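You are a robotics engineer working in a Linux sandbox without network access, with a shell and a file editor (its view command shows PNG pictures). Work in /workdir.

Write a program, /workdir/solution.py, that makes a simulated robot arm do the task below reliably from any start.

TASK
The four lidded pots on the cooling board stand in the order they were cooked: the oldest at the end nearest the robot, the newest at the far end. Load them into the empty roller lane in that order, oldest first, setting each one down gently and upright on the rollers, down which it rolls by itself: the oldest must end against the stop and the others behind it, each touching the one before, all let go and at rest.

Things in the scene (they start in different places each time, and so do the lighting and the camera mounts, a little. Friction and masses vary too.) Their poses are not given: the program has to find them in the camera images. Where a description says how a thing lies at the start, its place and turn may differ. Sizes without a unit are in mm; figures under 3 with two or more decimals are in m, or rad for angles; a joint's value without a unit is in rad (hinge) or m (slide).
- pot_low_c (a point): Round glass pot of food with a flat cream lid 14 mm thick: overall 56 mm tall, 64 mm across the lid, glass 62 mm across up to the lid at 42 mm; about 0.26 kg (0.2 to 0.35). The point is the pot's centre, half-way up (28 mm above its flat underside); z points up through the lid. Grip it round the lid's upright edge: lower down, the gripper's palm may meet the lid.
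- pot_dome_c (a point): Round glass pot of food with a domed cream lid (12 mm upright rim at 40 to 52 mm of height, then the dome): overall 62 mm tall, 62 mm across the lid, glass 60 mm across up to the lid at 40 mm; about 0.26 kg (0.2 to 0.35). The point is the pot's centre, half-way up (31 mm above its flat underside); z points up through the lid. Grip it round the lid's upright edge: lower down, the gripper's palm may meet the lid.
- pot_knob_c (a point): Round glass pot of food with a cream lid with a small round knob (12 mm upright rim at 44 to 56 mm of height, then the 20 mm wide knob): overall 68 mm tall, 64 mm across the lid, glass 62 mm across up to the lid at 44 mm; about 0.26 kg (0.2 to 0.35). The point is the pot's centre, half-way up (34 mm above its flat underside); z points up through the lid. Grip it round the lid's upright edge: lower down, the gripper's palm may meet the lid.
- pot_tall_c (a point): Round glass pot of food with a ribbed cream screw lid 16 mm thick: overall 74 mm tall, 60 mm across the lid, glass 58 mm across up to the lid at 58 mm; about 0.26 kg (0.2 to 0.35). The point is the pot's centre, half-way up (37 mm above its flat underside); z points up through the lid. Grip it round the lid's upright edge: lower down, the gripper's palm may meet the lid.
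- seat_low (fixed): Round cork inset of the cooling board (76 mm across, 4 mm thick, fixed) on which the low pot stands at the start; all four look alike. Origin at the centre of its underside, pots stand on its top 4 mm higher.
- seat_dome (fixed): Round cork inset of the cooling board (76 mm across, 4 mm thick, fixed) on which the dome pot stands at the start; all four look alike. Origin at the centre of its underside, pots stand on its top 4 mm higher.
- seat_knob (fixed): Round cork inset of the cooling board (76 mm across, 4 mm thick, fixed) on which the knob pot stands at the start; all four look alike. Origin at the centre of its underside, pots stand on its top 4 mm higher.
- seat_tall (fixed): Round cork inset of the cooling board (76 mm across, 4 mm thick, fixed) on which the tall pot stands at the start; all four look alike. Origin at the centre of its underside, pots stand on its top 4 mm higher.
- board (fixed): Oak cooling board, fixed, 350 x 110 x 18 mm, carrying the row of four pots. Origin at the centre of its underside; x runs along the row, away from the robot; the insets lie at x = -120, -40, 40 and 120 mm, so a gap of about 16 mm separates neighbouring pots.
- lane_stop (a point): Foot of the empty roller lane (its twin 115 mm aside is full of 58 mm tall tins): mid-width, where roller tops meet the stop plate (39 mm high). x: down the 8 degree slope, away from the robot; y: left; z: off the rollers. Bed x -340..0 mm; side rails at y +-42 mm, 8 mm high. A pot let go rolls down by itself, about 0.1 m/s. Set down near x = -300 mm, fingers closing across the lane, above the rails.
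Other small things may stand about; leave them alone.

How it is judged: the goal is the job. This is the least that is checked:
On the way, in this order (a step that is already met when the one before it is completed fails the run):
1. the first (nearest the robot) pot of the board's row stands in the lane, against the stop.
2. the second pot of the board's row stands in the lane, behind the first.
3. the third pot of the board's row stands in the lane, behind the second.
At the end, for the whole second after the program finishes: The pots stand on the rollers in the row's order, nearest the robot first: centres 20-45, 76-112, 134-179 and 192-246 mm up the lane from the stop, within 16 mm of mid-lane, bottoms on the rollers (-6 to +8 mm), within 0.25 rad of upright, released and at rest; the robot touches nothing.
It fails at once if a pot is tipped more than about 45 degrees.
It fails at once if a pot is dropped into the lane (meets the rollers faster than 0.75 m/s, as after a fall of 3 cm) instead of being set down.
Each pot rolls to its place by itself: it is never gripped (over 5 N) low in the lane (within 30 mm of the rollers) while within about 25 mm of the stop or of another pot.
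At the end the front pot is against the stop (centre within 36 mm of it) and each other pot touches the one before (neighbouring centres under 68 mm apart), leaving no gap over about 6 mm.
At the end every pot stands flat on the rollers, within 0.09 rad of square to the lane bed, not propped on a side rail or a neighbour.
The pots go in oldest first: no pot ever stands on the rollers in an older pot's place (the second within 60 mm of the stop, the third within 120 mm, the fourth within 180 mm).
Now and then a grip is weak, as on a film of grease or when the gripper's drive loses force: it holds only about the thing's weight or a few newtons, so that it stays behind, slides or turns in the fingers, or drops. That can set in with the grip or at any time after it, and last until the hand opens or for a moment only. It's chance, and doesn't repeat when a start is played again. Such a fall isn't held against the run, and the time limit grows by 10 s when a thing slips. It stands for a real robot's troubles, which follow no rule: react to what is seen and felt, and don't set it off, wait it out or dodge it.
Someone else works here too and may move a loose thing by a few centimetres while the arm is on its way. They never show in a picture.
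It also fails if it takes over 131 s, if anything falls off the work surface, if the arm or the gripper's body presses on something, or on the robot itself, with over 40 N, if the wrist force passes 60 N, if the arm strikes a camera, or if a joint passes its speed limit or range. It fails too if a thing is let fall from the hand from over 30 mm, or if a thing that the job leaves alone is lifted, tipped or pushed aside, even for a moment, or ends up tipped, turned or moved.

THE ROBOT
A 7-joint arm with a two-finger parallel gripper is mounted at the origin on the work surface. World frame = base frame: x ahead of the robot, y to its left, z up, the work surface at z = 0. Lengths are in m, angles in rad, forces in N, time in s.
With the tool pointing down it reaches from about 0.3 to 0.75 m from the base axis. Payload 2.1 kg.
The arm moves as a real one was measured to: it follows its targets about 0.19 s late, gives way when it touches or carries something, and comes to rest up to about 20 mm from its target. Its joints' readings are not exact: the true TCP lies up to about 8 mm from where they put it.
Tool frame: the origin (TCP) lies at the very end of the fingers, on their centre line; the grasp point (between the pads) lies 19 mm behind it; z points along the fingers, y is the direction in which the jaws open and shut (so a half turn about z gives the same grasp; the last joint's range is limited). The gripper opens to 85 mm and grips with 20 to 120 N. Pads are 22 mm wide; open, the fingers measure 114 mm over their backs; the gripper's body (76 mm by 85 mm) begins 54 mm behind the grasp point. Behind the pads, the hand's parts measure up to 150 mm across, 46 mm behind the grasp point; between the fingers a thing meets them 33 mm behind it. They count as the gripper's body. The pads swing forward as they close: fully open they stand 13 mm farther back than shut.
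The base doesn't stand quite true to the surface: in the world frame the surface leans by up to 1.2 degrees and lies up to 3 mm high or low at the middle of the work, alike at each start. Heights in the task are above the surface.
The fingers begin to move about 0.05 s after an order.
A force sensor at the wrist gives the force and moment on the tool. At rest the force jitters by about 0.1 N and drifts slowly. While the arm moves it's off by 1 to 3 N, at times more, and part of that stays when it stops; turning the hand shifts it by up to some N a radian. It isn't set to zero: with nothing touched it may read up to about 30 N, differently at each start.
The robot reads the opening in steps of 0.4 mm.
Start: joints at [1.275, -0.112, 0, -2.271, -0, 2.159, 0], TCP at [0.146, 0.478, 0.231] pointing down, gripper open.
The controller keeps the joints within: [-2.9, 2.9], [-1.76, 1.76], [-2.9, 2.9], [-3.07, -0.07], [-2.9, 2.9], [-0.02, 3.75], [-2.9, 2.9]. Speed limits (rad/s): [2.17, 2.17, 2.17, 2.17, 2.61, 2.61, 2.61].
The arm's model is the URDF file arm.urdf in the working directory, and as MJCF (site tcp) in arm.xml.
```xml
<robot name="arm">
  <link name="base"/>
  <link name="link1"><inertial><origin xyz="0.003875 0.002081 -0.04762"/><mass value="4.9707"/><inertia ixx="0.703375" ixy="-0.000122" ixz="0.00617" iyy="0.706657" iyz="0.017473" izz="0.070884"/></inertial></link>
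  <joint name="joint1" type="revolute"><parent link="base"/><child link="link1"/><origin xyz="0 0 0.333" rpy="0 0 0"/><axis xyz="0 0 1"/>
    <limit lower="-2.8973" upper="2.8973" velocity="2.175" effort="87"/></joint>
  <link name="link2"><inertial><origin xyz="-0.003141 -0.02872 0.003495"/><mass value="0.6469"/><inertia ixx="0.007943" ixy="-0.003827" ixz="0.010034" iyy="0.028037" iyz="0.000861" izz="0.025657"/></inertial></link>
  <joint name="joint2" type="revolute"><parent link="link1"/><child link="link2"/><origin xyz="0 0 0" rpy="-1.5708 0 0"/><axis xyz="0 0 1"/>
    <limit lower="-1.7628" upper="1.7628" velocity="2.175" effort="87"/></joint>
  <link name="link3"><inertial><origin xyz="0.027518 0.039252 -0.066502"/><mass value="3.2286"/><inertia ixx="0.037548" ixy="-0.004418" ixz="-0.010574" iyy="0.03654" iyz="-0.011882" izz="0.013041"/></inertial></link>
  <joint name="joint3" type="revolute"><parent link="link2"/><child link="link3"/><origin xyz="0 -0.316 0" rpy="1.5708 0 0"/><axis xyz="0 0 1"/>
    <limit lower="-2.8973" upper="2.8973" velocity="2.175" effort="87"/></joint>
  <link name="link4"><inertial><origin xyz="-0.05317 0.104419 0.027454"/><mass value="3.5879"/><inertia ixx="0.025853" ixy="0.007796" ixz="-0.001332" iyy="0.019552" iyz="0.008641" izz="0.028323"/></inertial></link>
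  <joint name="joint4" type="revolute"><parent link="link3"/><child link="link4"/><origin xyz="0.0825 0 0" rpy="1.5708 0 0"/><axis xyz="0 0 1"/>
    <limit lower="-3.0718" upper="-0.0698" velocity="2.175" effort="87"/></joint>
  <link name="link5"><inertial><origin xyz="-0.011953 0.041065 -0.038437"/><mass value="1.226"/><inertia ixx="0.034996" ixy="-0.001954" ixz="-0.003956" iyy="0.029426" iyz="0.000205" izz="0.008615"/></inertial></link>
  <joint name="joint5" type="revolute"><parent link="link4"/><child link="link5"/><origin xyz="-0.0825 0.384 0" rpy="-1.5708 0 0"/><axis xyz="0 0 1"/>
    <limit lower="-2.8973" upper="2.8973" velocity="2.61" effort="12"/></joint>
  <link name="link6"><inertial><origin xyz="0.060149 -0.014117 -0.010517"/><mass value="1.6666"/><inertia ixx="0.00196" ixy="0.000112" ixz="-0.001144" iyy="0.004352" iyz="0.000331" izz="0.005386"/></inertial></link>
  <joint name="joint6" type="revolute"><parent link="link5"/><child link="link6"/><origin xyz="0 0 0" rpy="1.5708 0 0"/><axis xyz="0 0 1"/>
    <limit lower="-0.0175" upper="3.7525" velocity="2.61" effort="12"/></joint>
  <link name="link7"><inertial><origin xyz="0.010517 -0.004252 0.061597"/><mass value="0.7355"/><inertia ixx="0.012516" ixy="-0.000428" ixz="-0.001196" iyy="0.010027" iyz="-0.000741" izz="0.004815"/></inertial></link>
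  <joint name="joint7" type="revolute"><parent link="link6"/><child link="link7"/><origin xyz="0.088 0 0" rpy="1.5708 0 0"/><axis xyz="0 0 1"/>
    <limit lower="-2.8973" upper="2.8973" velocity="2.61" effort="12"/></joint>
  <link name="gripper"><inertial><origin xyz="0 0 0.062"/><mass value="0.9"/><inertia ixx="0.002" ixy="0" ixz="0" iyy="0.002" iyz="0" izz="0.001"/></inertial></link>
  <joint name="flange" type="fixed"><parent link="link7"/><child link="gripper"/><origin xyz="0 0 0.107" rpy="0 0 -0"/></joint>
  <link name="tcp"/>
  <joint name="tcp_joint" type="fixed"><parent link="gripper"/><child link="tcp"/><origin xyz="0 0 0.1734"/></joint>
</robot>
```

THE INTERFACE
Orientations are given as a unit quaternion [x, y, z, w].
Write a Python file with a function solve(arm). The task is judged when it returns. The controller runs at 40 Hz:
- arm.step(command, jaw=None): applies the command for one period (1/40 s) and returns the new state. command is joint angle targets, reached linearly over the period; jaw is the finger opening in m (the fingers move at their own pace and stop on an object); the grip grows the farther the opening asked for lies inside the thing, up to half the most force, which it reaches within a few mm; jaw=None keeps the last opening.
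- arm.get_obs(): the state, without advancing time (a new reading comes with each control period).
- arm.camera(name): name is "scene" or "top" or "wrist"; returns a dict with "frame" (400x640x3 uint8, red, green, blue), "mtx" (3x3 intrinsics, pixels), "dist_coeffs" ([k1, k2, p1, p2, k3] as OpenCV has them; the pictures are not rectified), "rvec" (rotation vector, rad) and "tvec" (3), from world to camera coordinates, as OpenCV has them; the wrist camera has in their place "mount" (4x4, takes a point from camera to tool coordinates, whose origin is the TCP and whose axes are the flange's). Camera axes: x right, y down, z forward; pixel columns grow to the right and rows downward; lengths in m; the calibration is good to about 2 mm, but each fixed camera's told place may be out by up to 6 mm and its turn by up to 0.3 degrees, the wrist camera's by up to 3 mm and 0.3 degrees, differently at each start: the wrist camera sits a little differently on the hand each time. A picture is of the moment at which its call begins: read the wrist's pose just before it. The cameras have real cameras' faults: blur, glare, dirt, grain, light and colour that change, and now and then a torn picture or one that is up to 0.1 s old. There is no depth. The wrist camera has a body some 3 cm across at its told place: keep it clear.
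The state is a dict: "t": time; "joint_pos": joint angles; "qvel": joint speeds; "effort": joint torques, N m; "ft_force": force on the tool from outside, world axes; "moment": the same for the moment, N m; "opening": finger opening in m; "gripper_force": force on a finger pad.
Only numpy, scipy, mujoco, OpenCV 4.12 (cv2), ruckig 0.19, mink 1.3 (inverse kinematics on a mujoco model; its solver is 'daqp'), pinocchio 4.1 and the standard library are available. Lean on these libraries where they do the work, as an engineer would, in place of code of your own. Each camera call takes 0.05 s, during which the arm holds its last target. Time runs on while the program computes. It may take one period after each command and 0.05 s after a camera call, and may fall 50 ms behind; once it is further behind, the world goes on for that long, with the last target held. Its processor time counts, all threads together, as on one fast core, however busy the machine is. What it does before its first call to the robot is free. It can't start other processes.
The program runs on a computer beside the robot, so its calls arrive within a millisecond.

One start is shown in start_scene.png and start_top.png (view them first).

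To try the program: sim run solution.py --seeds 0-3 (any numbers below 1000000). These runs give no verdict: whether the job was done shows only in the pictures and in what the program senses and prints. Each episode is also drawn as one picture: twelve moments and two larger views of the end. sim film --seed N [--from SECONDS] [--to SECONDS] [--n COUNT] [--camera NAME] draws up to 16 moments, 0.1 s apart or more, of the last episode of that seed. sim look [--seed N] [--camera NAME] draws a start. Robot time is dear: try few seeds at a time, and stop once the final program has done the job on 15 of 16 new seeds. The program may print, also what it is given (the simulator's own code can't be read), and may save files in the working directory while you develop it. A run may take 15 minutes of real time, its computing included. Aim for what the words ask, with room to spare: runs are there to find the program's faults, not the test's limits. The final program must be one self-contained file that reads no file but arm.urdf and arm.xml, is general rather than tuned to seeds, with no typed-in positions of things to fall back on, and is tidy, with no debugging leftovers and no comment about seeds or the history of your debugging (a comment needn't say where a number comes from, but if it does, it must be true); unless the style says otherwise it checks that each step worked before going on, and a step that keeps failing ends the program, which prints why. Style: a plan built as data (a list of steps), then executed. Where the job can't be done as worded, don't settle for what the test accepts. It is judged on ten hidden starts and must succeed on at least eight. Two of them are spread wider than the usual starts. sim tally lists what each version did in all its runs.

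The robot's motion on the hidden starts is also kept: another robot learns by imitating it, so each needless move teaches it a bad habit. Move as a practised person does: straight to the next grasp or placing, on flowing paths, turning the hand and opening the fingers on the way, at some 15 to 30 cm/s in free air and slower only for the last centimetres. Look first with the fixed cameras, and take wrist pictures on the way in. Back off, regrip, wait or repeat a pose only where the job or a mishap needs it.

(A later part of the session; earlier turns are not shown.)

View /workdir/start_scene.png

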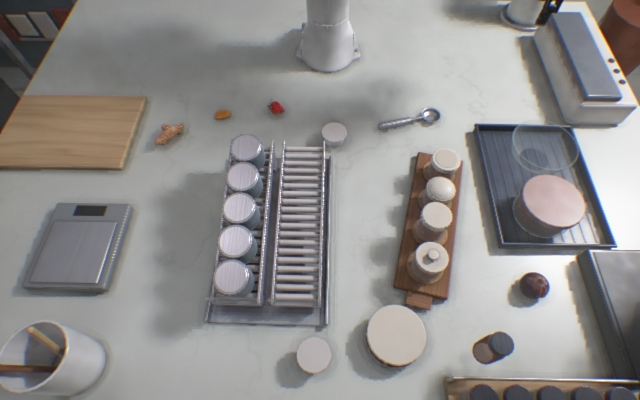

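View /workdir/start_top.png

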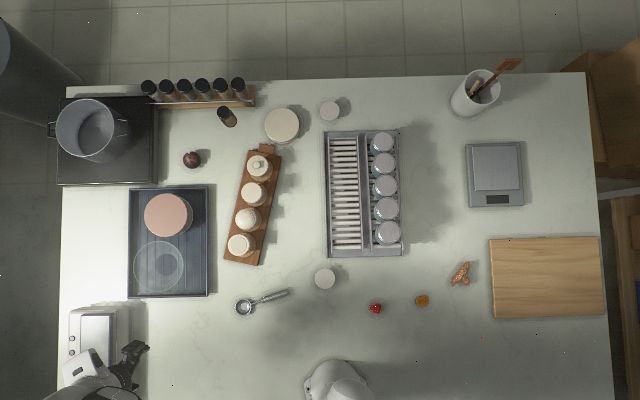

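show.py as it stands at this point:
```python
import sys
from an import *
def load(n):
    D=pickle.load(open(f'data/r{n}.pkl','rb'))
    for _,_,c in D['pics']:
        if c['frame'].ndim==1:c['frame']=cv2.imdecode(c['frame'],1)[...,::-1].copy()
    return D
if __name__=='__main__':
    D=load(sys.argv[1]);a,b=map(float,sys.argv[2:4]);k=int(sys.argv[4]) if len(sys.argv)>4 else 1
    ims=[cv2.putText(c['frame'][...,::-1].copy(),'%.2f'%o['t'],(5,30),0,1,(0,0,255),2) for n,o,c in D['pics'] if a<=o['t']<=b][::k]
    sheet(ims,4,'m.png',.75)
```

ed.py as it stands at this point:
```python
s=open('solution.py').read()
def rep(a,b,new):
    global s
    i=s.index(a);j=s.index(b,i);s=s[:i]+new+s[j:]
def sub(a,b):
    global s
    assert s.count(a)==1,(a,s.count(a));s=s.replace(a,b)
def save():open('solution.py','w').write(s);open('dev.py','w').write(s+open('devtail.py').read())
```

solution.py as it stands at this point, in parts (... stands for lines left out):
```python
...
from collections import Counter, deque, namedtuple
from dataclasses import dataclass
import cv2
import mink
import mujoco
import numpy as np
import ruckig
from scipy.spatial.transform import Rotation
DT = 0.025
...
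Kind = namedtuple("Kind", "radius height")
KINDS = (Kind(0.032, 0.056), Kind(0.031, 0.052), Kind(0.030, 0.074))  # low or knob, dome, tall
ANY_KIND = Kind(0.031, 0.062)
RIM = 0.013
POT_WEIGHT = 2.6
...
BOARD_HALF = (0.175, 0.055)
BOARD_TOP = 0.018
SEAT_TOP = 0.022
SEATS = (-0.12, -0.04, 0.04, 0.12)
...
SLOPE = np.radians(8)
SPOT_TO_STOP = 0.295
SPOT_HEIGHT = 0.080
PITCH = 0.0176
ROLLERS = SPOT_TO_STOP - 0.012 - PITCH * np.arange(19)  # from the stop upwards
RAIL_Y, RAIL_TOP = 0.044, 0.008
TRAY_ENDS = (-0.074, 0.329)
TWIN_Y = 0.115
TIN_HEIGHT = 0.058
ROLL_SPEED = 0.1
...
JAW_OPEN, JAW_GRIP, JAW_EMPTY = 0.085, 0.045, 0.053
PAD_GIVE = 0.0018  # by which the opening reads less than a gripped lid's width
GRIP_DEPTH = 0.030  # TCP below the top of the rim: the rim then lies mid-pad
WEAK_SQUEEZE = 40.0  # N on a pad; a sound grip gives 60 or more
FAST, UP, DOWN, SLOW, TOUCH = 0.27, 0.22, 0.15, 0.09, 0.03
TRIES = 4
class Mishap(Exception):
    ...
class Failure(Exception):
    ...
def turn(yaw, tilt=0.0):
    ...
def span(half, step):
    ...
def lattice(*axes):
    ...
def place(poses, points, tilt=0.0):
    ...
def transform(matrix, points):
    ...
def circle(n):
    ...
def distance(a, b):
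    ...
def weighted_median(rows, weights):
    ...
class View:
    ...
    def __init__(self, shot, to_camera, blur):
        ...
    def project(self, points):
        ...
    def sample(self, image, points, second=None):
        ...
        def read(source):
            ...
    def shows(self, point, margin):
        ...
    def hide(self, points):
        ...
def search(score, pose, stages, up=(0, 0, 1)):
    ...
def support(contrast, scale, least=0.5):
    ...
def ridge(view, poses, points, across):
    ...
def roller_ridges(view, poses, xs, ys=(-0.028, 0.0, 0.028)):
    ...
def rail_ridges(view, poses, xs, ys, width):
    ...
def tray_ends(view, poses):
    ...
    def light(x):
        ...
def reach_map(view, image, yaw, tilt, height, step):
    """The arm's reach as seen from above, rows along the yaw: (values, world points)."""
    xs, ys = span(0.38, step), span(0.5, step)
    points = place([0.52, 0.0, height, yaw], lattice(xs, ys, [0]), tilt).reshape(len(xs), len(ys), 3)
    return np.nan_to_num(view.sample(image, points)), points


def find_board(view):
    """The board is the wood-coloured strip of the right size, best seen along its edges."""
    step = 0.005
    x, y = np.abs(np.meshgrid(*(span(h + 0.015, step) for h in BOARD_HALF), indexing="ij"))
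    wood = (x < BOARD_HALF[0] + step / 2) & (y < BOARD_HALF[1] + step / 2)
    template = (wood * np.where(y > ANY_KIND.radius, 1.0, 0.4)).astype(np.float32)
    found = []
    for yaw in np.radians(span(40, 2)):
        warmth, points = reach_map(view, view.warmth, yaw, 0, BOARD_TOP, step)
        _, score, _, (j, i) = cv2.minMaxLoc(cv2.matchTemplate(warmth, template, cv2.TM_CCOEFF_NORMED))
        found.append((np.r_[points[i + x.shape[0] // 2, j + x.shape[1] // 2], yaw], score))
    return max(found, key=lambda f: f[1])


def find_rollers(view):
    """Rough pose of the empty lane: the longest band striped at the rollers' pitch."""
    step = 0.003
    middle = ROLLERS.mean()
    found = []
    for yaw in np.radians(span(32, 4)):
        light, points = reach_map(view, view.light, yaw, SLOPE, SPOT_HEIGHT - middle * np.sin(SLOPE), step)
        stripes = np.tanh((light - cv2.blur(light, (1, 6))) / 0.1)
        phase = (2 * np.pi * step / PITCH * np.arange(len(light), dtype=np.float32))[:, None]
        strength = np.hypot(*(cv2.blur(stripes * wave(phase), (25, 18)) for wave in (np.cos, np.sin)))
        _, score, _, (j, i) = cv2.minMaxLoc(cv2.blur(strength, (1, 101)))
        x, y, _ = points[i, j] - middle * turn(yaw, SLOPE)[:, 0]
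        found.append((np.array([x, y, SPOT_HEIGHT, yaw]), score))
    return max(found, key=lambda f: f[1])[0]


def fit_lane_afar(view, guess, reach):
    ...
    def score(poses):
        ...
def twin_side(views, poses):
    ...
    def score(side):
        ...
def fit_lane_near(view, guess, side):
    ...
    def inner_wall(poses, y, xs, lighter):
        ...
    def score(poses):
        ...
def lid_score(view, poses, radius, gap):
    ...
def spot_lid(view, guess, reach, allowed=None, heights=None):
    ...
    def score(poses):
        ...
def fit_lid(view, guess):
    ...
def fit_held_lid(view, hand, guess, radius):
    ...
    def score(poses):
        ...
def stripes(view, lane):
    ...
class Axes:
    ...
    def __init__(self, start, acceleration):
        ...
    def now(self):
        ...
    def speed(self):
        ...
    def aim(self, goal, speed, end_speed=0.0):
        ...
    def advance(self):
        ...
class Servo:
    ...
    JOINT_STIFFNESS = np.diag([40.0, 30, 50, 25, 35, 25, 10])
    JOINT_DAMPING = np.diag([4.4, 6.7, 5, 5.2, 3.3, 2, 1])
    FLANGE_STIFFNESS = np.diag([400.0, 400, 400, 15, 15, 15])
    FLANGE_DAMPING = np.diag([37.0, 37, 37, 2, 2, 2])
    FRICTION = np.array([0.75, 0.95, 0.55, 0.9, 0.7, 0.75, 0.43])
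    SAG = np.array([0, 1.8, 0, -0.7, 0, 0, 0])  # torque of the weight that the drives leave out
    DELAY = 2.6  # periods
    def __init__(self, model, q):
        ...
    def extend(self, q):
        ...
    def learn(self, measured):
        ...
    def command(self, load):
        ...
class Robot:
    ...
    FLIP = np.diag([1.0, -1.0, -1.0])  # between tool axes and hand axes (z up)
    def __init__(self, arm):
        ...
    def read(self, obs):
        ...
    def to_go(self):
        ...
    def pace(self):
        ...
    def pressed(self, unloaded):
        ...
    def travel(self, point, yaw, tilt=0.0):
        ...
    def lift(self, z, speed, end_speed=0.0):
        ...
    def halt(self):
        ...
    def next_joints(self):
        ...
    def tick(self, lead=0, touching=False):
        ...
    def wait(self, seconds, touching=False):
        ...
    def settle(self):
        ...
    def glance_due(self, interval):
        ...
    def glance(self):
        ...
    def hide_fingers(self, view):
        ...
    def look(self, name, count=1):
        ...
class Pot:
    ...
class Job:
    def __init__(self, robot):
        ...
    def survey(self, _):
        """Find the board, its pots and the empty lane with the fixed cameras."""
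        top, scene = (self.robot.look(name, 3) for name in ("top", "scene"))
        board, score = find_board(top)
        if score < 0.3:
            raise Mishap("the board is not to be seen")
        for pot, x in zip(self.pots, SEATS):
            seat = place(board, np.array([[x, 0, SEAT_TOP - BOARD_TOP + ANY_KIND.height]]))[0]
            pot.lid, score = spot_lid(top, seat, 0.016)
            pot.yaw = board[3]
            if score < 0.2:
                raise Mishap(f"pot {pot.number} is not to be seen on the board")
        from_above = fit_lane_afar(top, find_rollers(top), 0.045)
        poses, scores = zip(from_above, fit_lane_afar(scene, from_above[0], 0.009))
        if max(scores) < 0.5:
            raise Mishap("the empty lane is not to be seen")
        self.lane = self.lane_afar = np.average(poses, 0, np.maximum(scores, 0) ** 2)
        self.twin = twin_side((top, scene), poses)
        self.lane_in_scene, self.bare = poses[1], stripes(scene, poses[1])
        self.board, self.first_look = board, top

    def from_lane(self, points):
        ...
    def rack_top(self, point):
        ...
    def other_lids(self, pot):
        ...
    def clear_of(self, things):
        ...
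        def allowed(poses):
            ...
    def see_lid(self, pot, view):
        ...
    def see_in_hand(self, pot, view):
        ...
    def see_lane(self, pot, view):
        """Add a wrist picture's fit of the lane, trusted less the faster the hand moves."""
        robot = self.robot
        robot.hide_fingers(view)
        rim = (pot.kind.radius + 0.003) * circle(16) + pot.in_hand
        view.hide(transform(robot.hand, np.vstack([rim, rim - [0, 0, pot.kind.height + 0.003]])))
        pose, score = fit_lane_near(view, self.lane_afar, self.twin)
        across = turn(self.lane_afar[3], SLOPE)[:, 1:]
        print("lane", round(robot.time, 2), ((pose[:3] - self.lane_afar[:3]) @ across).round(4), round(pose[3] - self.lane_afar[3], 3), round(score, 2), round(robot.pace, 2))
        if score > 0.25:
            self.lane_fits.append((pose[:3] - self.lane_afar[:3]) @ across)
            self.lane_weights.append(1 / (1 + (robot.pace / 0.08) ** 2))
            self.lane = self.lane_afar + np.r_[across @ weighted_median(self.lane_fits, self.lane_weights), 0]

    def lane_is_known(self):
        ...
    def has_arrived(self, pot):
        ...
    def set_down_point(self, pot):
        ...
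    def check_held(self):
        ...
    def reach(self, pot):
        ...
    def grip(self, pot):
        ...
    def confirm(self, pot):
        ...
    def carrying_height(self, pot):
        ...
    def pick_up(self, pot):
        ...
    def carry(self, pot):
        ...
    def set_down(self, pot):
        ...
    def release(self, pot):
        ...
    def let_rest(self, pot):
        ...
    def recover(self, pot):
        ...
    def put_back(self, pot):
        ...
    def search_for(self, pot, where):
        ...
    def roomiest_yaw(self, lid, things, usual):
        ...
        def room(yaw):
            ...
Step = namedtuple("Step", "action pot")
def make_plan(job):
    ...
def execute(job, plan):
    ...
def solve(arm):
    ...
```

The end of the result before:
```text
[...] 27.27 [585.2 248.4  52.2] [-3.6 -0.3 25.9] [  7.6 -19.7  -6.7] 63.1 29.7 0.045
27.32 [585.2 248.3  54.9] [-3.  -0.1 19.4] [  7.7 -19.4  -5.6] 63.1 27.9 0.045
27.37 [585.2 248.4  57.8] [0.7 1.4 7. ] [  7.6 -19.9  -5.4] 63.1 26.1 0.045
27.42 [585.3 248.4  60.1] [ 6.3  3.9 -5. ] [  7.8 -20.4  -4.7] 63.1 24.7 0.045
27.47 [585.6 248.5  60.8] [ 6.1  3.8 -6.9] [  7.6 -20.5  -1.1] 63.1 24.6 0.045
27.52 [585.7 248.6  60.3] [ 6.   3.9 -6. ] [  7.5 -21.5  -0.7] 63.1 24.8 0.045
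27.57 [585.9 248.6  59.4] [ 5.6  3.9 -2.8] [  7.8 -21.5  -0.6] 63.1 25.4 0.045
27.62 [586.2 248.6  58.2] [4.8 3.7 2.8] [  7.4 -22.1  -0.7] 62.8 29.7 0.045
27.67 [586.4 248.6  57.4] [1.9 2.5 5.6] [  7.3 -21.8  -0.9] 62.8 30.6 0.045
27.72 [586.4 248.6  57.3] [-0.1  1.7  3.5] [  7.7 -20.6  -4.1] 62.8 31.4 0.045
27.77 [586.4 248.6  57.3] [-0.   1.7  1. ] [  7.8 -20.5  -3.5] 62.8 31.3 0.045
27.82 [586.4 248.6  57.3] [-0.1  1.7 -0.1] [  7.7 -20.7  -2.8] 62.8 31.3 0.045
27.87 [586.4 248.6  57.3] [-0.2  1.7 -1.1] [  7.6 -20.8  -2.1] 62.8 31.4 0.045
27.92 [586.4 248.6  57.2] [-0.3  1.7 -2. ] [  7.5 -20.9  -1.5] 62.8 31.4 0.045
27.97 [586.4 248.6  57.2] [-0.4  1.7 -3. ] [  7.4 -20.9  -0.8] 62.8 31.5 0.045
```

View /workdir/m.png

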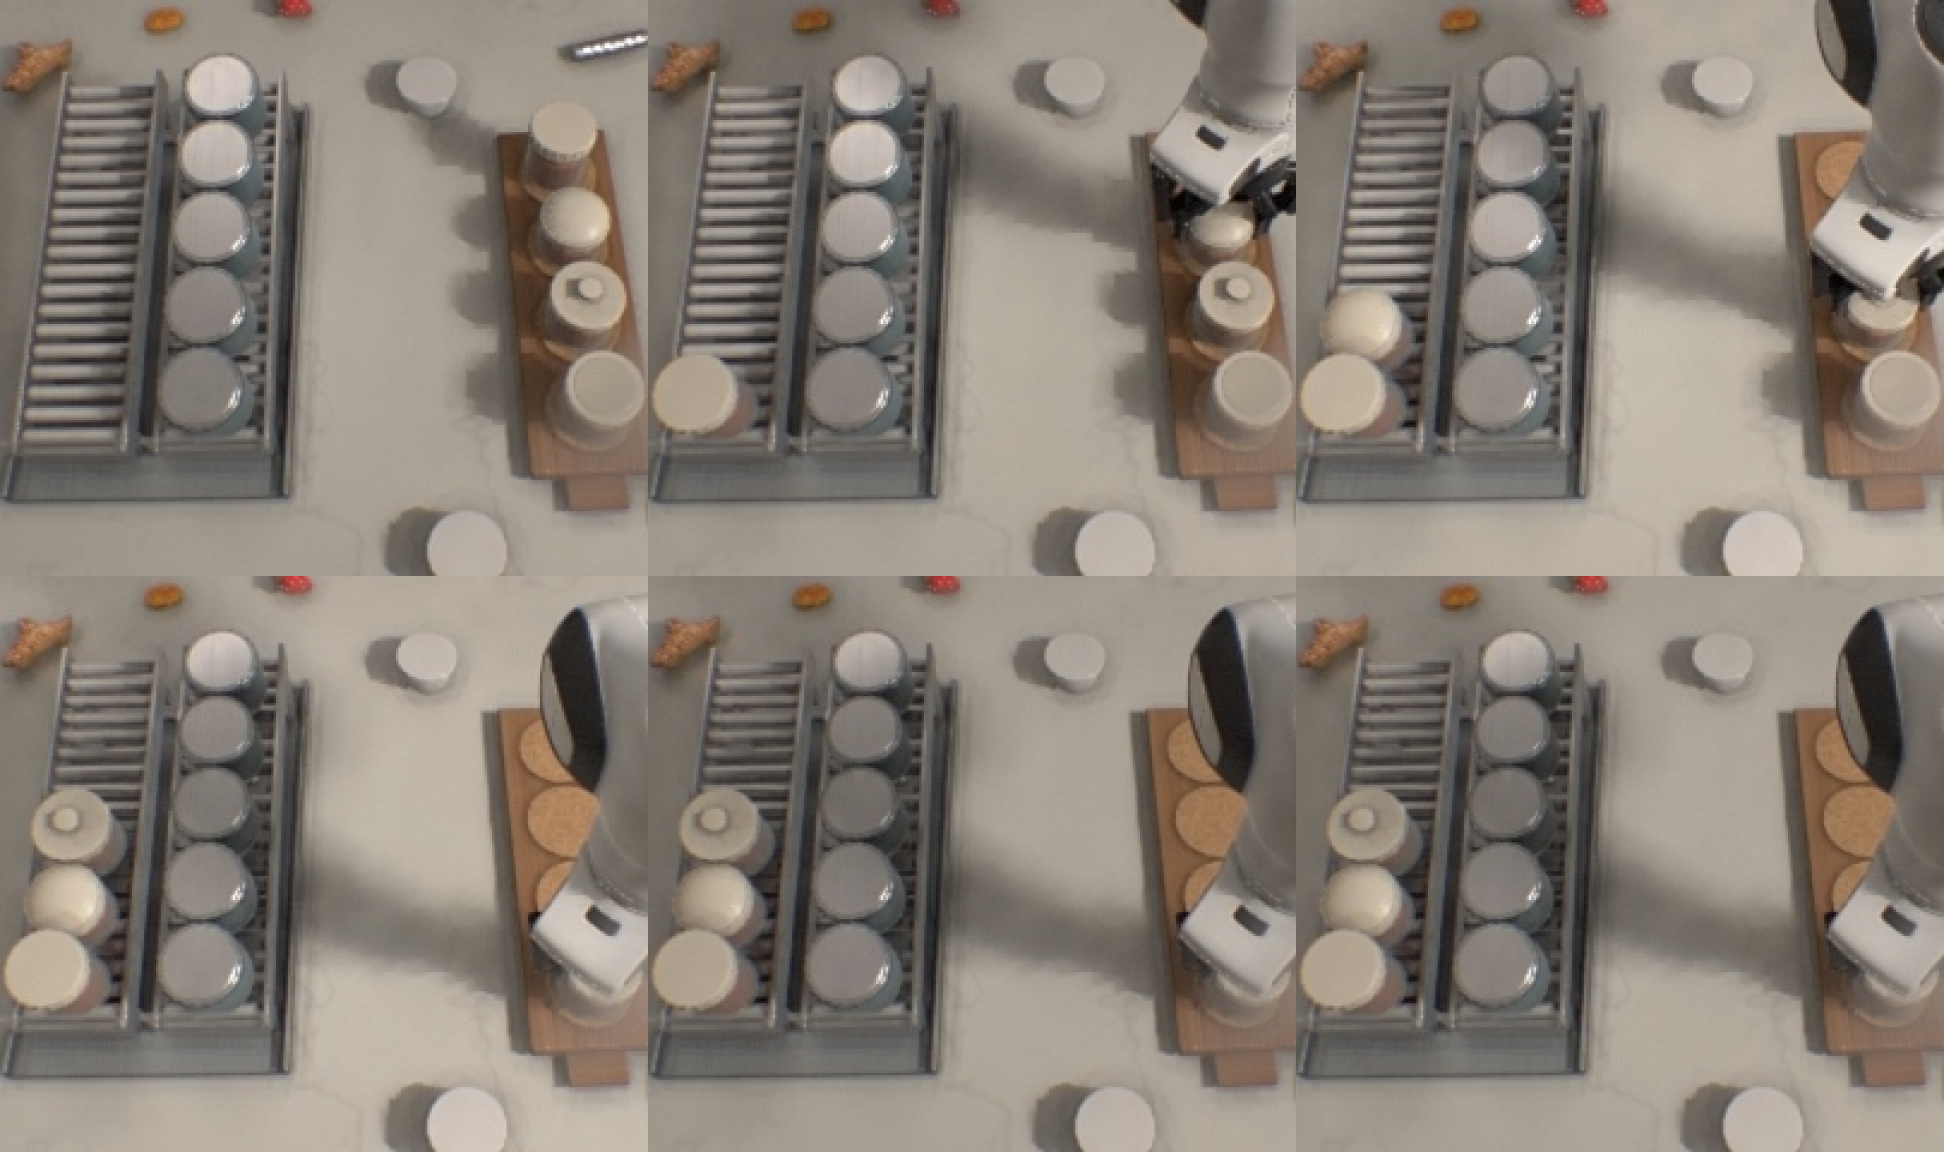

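```bash
cd /workdir; cat > t3.py <<'E'
from show import *
import solution as S
for n in (51603184,51604866,51605334,51604611,53245420,53245467,53244639,53244556,53715578,53734682,53739986,54027377):
    D=load(n);P=[p for p in D['pics'] if p[0]!='wrist']
    class A:
        def get_obs(a):return P[0][1]
        def camera(a,k):return Q.pop(0)[2]
    Q=list(P);j=S.Job(S.Robot(A()));j.survey(None)
    kinds=[];last=None;vs=[]
    # kinds in order of loading, from the opening just before each release
    L=D['log'];rel=[L[i][0] for i in range(1,len(L)) if L[i][2]>.08 and L[i-1][2]<.05 and fk(L[i][0]['joint_pos'])[1,3]<0.03]
    kinds=[min(S.KINDS,key=lambda k:abs(2*k.radius-.0018-o['opening'])) for o in rel];out=[];seen=set()
    while Q:
        t=Q[0][1]['t'];v=j.robot.look('scene');k=sum(o['t']<t for o in rel)
        if k in seen:continue
        seen.add(k)
        def find(x,kind):
            pts=S.place(j.lane_in_scene,S.lattice(x+S.span(.04,.002),S.span(.012,.002),[kind.height]),S.SLOPE)
            sc=S.lid_score(v,pts,kind.radius,.003);i=sc.argmax();return S.span(.04,.002)[i//13]*1e3,sc[i]
        x=S.SPOT_TO_STOP-sum(2*q.radius for q in kinds[:k])+kinds[k-1].radius
        out.append('%3.0f %.2f [%.2f]'%(*find(x,kinds[k-1]),find(x-.085,S.ANY_KIND)[1]))
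        if n==53734682:print(S.stripes(v,j.lane_in_scene).round(2),j.bare.round(2))
    print(n,' | '.join(out))
E
python t3.py
```

```text
51603184   0 0.78 [0.64] |   0 0.72 [0.60] |   0 0.65 [0.53] |   4 0.74 [0.34]
Traceback (most recent call last):
  File "/workdir/t3.py", line 8, in <module>
    Q=list(P);j=S.Job(S.Robot(A()));j.survey(None)
                                    ~~~~~~~~^^^^^^
  File "/workdir/solution.py", line 553, in survey
    raise Mishap(f"pot {pot.number} is not to be seen on the board")
solution.Mishap: pot 1 is not to be seen on the board
```

```bash
cd /workdir; cat > t4.py <<'E'
from show import *
import solution as S,glob
ims=[]
sets=[(s,pickle.load(open(f'data/f{s}.pkl','rb'))['top']) for s in range(24)]+[(n,[c for k,o,c in load(n)['pics'] if k=='top'][:3]) for n in(51604866,)]
for s,cs in sets:
    class A:
        i=0
        def get_obs(a):return pickle.load(open('data/f0.pkl','rb'))['obs']
        def camera(a,n):a.i+=1;return cs[a.i%3]
    top=S.Robot(A()).look('top',3);b,sc=S.find_board(top);o=[]
    for x in S.SEATS:
        seat=S.place(b,np.array([[x,0,.066]]))[0];l,q=S.spot_lid(top,seat,.016);o.append('%.2f(%3.0f %3.0f) w%.2f'%(q,*(l-seat)[:2]*1e3,top.sample(top.warmth,l[None])[0]))
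    print(s,b.round(3),'%.2f'%sc,*o)
cv2.imwrite('m.png',cv2.resize(np.hstack([c['frame'][...,::-1] for c in cs[:2]]),None,fx=1.5,fy=1.5))
E
python t4.py
```

View /workdir/m.png

```text
0 [ 0.55   0.204  0.018 -0.244] 0.44 0.89(  4   0) w0.05 0.93(  4  -4) w0.05 0.82(  4   0) w0.05 0.71(  4   0) w0.05
1 [0.48  0.287 0.018 0.14 ] 0.59 0.96(  0   4) w0.10 0.97(  0  -4) w0.08 0.92(  0  -4) w0.09 0.81(  4   4) w0.09
2 [ 0.458  0.276  0.018 -0.14 ] 0.59 0.98(  4  -8) w0.08 0.90(  0  -4) w0.08 0.91(  0   0) w0.08 0.94(  0  -8) w0.09
3 [ 0.516  0.18   0.018 -0.035] 0.62 0.87(  0   0) w0.10 0.93(  0   4) w0.10 0.96(  0   0) w0.10 0.94(  0   0) w0.09
4 [ 0.565  0.21   0.018 -0.209] 0.55 0.86(  4   0) w0.06 0.93(  4  -4) w0.07 0.91(  4  -4) w0.07 0.81(  4   0) w0.07
5 [ 0.489  0.191  0.018 -0.209] 0.63 0.95(  0   0) w0.05 0.95(  0   0) w0.05 0.92(  0  -4) w0.05 0.95(  0   0) w0.06
6 [ 0.472  0.261  0.018 -0.105] 0.59 0.77(  0   4) w0.09 0.94(  0   0) w0.10 0.96(  0   0) w0.07 0.92(  0   0) w0.09
7 [0.534 0.232 0.018 0.07 ] 0.61 0.88(  4   0) w0.06 0.92(  0   4) w0.05 0.95(  0   0) w0.06 0.94(  4  -4) w0.05
8 [ 0.525  0.172  0.018 -0.175] 0.62 0.98(  0  -8) w0.09 0.96(  0   0) w0.08 0.92(  0   4) w0.08 0.98(  0   0) w0.09
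9 [0.569 0.159 0.018 0.07 ] 0.61 0.95(  4  -4) w0.01 0.91(  4  -4) w0.01 0.94(  4  -4) w0.01 0.94(  4   0) w0.05
10 [ 0.515  0.17   0.018 -0.209] 0.64 0.90(  0  -4) w0.10 0.95(  0  -4) w0.10 0.94(  0   4) w0.11 0.96(  0   0) w0.10
11 [ 0.473  0.244  0.018 -0.244] 0.51 0.92(  4  -4) w-0.00 0.76(  4  -4) w-0.01 0.84(  4  -4) w-0.03 0.76(  4  -4) w-0.03
12 [ 0.448  0.251  0.018 -0.175] 0.57 0.95(  0  -4) w0.09 0.98(  0  -4) w0.09 0.95(  0   0) w0.08 0.95(  0  -4) w0.09
13 [ 0.529  0.17   0.018 -0.14 ] 0.62 0.94(  4   0) w0.07 0.96(  4   0) w0.08 0.94(  0   0) w0.08 0.86(  0   0) w0.06
14 [0.547 0.128 0.018 0.105] 0.65 0.97(  4   0) w0.10 0.94(  4  -4) w0.09 0.96(  4  -4) w0.10 0.86(  0  -4) w0.10
15 [ 0.504  0.205  0.018 -0.244] 0.62 0.95(  0   0) w0.09 0.95(  0   0) w0.08 0.95(  0   0) w0.07 0.88(  0   0) w0.08
16 [ 0.503  0.268  0.018 -0.105] 0.60 0.92(  4  -4) w0.10 0.91(  4  -4) w0.09 0.79(  4   4) w0.09 0.91(  0  -8) w0.09
17 [ 0.54   0.139  0.018 -0.105] 0.63 0.94(  0  -4) w0.06 0.97(  0   4) w0.05 0.97(  0   0) w0.07 0.95(  4   0) w0.06
18 [ 0.453  0.239  0.018 -0.209] 0.59 0.91(  0  -4) w0.06 0.90( -4   0) w0.05 0.96(  0  -8) w0.08 0.90( -4  -4) w0.05
19 [ 0.518  0.22   0.018 -0.035] 0.62 0.94(  4   0) w0.07 0.97(  0  -4) w0.07 0.96(  4  -8) w0.07 0.92(  0  -8) w0.07
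20 [ 0.526  0.198  0.018 -0.209] 0.63 0.89(  4   0) w0.05 0.94(  4  -4) w0.05 0.95(  0  -4) w0.06 0.90(  4  -4) w0.05
21 [ 0.507  0.202  0.018 -0.209] 0.59 0.97(  4   0) w0.06 0.93(  4   4) w0.04 0.97(  0  -4) w0.04 0.92(  0   0) w0.05
22 [0.504 0.17  0.018 0.035] 0.51 0.74(  0   4) w0.07 0.86(  4   8) w0.08 0.97(  0   0) w0.08 0.93(  0  -4) w0.09
23 [ 0.509  0.186  0.018 -0.209] 0.60 0.89(  0   0) w0.10 0.88(  4  -4) w0.10 0.92(  4   0) w0.10 0.93(  4   4) w0.10
51604866 [ 0.588 -0.333  0.018 -0.035] 0.44 0.07(-16   0) w0.00 0.05(-12   4) w0.00 0.06( 12 -16) w-0.00 0.11( 16 -16) w-0.00
```

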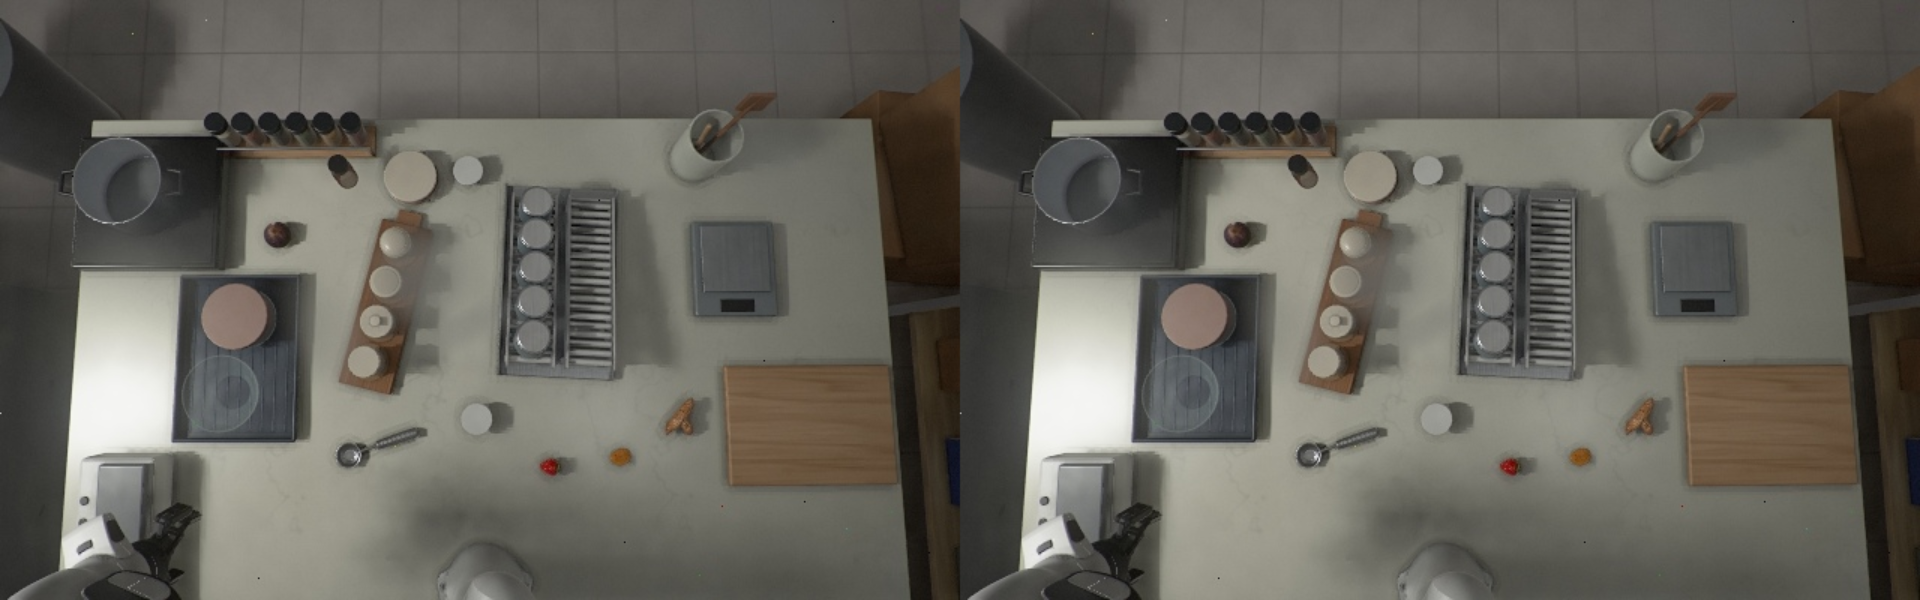

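```bash
cd /workdir; python - <<'E'
from ed import *
rep("def find_board","def find_rollers",'''def find_board(view):
    """The board is the wood-coloured strip of the right size, best seen along its edges."""
    step = 0.005
    x, y = np.abs(np.meshgrid(*(span(h + 0.015, step) for h in BOARD_HALF), indexing="ij"))
    wood = (x < BOARD_HALF[0] + step / 2) & (y < BOARD_HALF[1] + step / 2)
    template = (wood * np.where(y > ANY_KIND.radius, 1.0, 0.2)).astype(np.float32)
    found = []
    for yaw in np.radians(span(40, 2.5)):
        warmth, points = reach_map(view, view.warmth, yaw, 0, BOARD_TOP, step)
        match = cv2.matchTemplate(np.clip(warmth, 0, 0.4), template, cv2.TM_CCOEFF)
        _, score, _, (j, i) = cv2.minMaxLoc(match)
        found.append((np.r_[points[i + x.shape[0] // 2, j + x.shape[1] // 2], yaw], score))
    return max(found, key=lambda f: f[1])[0]


''')
rep("        board, score = find_board(top)","        self.lane = self.lane_afar",'''        for view in (top, scene):
            board = find_board(view)
            seats = place(board, lattice(SEATS, [0], [SEAT_TOP - BOARD_TOP + ANY_KIND.height]))
            lids, scores = zip(*(spot_lid(view, seat, 0.016) for seat in seats))
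            if np.median(scores) > 0.55 and min(scores) > 0.25:
                break
        else:
            raise Mishap("the board with its four pots is not to be seen")
        for pot, lid in zip(self.pots, lids):
            pot.lid, pot.yaw = lid, board[3]
        for view in (top, scene):
            guess, score = fit_lane_afar(view, find_rollers(view), 0.045)
            if score > 0.8:
                break
        else:
            raise Mishap("the empty lane is not to be seen")
        poses, scores = zip(*((guess, score) if other is view else fit_lane_afar(other, guess, 0.009)
                              for other in (top, scene)))
''')
save()
E
sed -i 's/b,sc=S.find_board(top);/b=S.find_board(top);l,sc=S.fit_lane_afar(top,S.find_rollers(top),.045);/; s/ w%.2f//; s/,top.sample(top.warmth,l\[None\])\[0\]//' t4.py; python t4.py; sed "s/\['top'\]/['scene']/; s/k=='top'/k=='scene'/" t4.py > t5.py; python t5.py
sed -i "s/        if n==53734682.*/        st=S.stripes(v,j.lane_in_scene);re=x-kinds[k-1].radius;out[-1]='u%.2f b%s'%(np.sort(st[(S.ROLLERS>re-.015)\&(S.ROLLERS<re+.045)])[-2],st[(S.ROLLERS<re-.055)\&(S.ROLLERS>re-.108)].round(2))/" t3.py; python t3.py
```

```text
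0 [ 0.549  0.204  0.018 -0.262] 1.44 0.90(  4  -4) 0.94(  4  -4) 0.83(  4   0) 0.69(  8   0)
1 [0.477 0.287 0.018 0.131] 1.24 0.96(  4   4) 0.98(  4  -4) 0.91(  4  -4) 0.80(  4   8)
2 [ 0.455  0.276  0.018 -0.131] 1.34 0.97(  4  -4) 0.91(  4   0) 0.91(  4   0) 0.94(  4  -8)
3 [0.515 0.18  0.018 0.   ] 1.48 0.87(  4   4) 0.90(  4   4) 0.95(  0   0) 0.94(  0  -4)
4 [ 0.567  0.21   0.018 -0.218] 1.73 0.84(  0   0) 0.94(  0  -4) 0.93(  0   0) 0.81(  4   0)
5 [ 0.486  0.192  0.018 -0.218] 1.60 0.95(  0  -4) 0.96(  4  -4) 0.91(  4  -4) 0.94(  4   0)
6 [ 0.472  0.26   0.018 -0.087] 1.28 0.77(  0   4) 0.94(  0   0) 0.96(  0   0) 0.92( -4   0)
7 [0.535 0.232 0.018 0.087] 1.64 0.90(  0   0) 0.93(  0   4) 0.96(  0  -4) 0.94(  4  -4)
8 [ 0.52   0.173  0.018 -0.175] 1.69 0.98(  4  -8) 0.95(  8  -4) 0.92(  4   0) 0.98(  4   0)
9 [0.568 0.157 0.018 0.044] 1.72 0.95(  4  -4) 0.92(  4  -4) 0.95(  4   0) 0.94(  4   4)
10 [ 0.514  0.169  0.018 -0.175] 1.58 0.91(  4   0) 0.95(  4   0) 0.94(  4   0) 0.96(  0  -4)
11 [ 0.472  0.246  0.018 -0.218] 1.45 0.93(  4  -4) 0.79(  4  -4) 0.83(  4  -8) 0.80(  4  -8)
12 [ 0.447  0.246  0.018 -0.175] 1.45 0.93(  4   4) 0.97(  4   0) 0.95(  0   4) 0.92(  0   0)
13 [ 0.527  0.171  0.018 -0.131] 1.39 0.95(  4   0) 0.95(  8   0) 0.94(  4   0) 0.86(  0  -4)
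14 [0.549 0.128 0.018 0.087] 1.55 0.96(  4   0) 0.96(  4  -4) 0.96(  0  -4) 0.87( -4   0)
15 [ 0.505  0.208  0.018 -0.218] 1.46 0.95(  0   0) 0.96(  0  -4) 0.96(  0  -4) 0.85(  0  -8)
16 [ 0.503  0.267  0.018 -0.087] 1.50 0.93(  0   0) 0.93(  4   0) 0.80(  4   4) 0.92(  0  -8)
17 [ 0.537  0.139  0.018 -0.087] 1.65 0.94(  4  -4) 0.97(  4   4) 0.97(  4  -4) 0.96(  8   0)
18 [ 0.449  0.236  0.018 -0.218] 1.54 0.91(  4   0) 0.90(  0   4) 0.96(  4  -4) 0.89(  0   0)
19 [ 0.52   0.22   0.018 -0.044] 1.45 0.96(  0   0) 0.97(  0  -4) 0.97(  0  -4) 0.94(  0  -4)
20 [ 0.528  0.198  0.018 -0.218] 1.63 0.93(  0   0) 0.94(  0  -4) 0.96(  0  -4) 0.89(  0   0)
21 [ 0.504  0.203  0.018 -0.218] 1.70 0.95(  4  -4) 0.92(  4   0) 0.97(  4  -4) 0.92(  4   0)
22 [0.505 0.17  0.018 0.   ] 1.15 0.73(  0   0) 0.87(  4   4) 0.97(  0   0) 0.94(  0   0)
23 [ 0.51   0.187  0.018 -0.218] 1.45 0.91(  0   0) 0.88(  0  -4) 0.93(  0   4) 0.93(  4   4)
51604866 [ 0.549  0.204  0.018 -0.262] 1.44 0.90(  4  -4) 0.94(  4  -4) 0.82(  4   0) 0.68(  4   0)
0 [ 0.543  0.201  0.018 -0.262] 1.34 0.43( 12  -8) 0.93( -4   0) 0.97(  0   0) 0.92(  4   4)
1 [0.488 0.278 0.018 0.131] 1.68 0.65(  4   0) 0.75(  0  -4) 0.61(  4  -8) 0.83( -8   8)
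2 [ 0.46   0.27   0.018 -0.131] 1.43 0.58(  0  -4) 0.71(  0   0) 0.78(-12   4) 0.95(  0  -4)
3 [ 0.518  0.185  0.018 -0.044] 1.58 0.43(  4  -4) 0.65( -8   4) 0.89(  0   0) 0.94(  0   0)
4 [ 0.567  0.21   0.018 -0.218] 1.42 0.52(  4   4) 0.91(  0  -4) 0.95(  0   0) 0.91( -8   8)
5 [ 0.486  0.192  0.018 -0.218] 1.53 0.59(-16   0) 0.91(  0   0) 0.86(  0   0) 0.94( -4   0)
6 [ 0.478  0.265  0.018 -0.087] 1.41 0.50(-12   8) 0.83( -4   0) 0.92(  0  -4) 0.82(  0   0)
7 [0.545 0.231 0.018 0.044] 1.54 0.40(  4  -8) 0.58(-12   4) 0.79(  0  -4) 0.82(  0   0)
8 [ 0.526  0.177  0.018 -0.175] 1.57 0.65( -8  -4) 0.85(-12   0) 0.90(  0   0) 0.97(  0  -4)
9 [0.563 0.157 0.018 0.044] 1.45 0.52(-12   0) 0.85(  4  -4) 0.95(  0   0) 0.77(  0   4)
10 [ 0.52   0.173  0.018 -0.175] 1.65 0.45(  0   0) 0.86(-12   0) 0.95(  0   4) 0.97( -4  -4)
11 [ 0.481  0.239  0.018 -0.218] 1.34 0.66( -4   0) 0.87(  4   0) 0.89(  0   0) 0.91( -8  -4)
12 [ 0.451  0.241  0.018 -0.175] 1.44 0.52(  8   4) 0.79(  4   4) 0.81( -8   8) 0.91(  4   4)
13 [ 0.527  0.166  0.018 -0.131] 1.48 0.49(-12   4) 0.90(  4   4) 0.93(  0   0) 0.94(  0   0)
14 [0.549 0.128 0.018 0.087] 1.22 0.58(  8  -4) 0.87( -4  -4) 0.95(  4  -4) 0.88(  4  -4)
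15 [ 0.506  0.2    0.018 -0.262] 1.43 0.43(  4   0) 0.84( -8   0) 0.92(  0   4) 0.88(  4   4)
16 [ 0.511  0.274  0.018 -0.131] 1.59 0.51(  4   0) 0.73(  4   0) 0.66( -4   8) 0.83(  4   0)
17 [ 0.552  0.133  0.018 -0.087] 1.55 0.57(  4  -4) 0.95(  0   4) 0.96(  0  -4) 0.93( -8   0)
18 [ 0.459  0.234  0.018 -0.218] 1.30 0.51( -8   4) 0.79(-12   8) 0.89(  0  -4) 0.93(  0   4)
19 [ 0.525  0.22   0.018 -0.044] 1.43 0.37( -8   8) 0.89( -4  -4) 0.90(  0  -8) 0.88(  0  -8)
20 [ 0.522  0.194  0.018 -0.218] 1.43 0.37(-16   4) 0.89(  0  -4) 0.85(  0  -4) 0.79(  4  -4)
21 [ 0.503  0.198  0.018 -0.218] 1.54 0.41( -8   4) 0.83( -8   8) 0.95( -4  -4) 0.91(  4   0)
22 [0.505 0.175 0.018 0.   ] 1.59 0.42(  0   0) 0.82(-12   4) 0.95(  0   0) 0.90(  0   0)
23 [ 0.511  0.191  0.018 -0.218] 1.51 0.43(-16   0) 0.91(  0  -4) 0.94(  0   4) 0.97(  0   4)
51604866 [ 0.543  0.201  0.018 -0.262] 1.32 0.43(-12   4) 0.93( -4   0) 0.97(  0   0) 0.91(  4   4)
51603184 u-0.01 b[0.72 0.71 0.72] | u-0.04 b[0.67 0.69 0.67] | u-0.03 b[0.65 0.51 0.27] | u-0.02 b[0.02 0.1 ]
51604866 u-0.03 b[0.59 0.47 0.46] | u-0.04 b[0.49 0.41 0.41] | u-0.06 b[0.5  0.39 0.08] | u-0.10 b[-0.   -0.26]
51605334 u-0.04 b[0.75 0.77 0.63] | u-0.02 b[0.41 0.45 0.18] | u-0.01 b[ 0.33  0.18 -0.01] | u-0.02 b[-0.28 -0.23]
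51604611 u-0.02 b[0.7  0.71 0.7 ] | u-0.00 b[0.46 0.37 0.21] | u-0.05 b[0.2  0.18 0.1 ] | u-0.03 b[-0.1  -0.17]
53245420 u-0.05 b[0.65 0.78 0.63] | u-0.02 b[0.56 0.58 0.58] | u-0.07 b[ 0.33  0.05 -0.03] | u-0.02 b[-0.39 -0.41]
53245467 u-0.05 b[0.61 0.66 0.67] | u-0.03 b[0.71 0.62 0.6 ] | u-0.00 b[0.38 0.31 0.18] | u-0.00 b[-0.01  0.01]
53244639 u-0.01 b[0.51 0.51 0.51] | u-0.03 b[0.36 0.32 0.28] | u-0.01 b[ 0.26  0.02 -0.12] | u-0.04 b[-0.39 -0.47]
53244556 u-0.01 b[0.61 0.64 0.58] | u-0.02 b[0.53 0.43 0.35] | u-0.02 b[0.2  0.15 0.05] | u-0.03 b[-0.16 -0.27]
53715578 u-0.09 b[0.44 0.55 0.41] | u-0.04 b[0.46 0.39 0.36] | u-0.06 b[0.38 0.16 0.03] | u-0.02 b[-0.28 -0.24]
53734682 u-0.02 b[0.75 0.83 0.85] | u0.01 b[0.76 0.71 0.54] | u-0.03 b[ 0.1   0.09 -0.01]
53739986 u-0.02 b[0.66 0.72 0.69] | u-0.03 b[0.46 0.28 0.31] | u-0.01 b[0.32 0.29 0.09] | u-0.04 b[-0.1  -0.16]
54027377 u-0.03 b[0.7  0.67 0.57] | u0.02 b[0.57 0.65 0.51] | u-0.03 b[0.1  0.19 0.16] | u-0.09 b[-0.29 -0.29]
```

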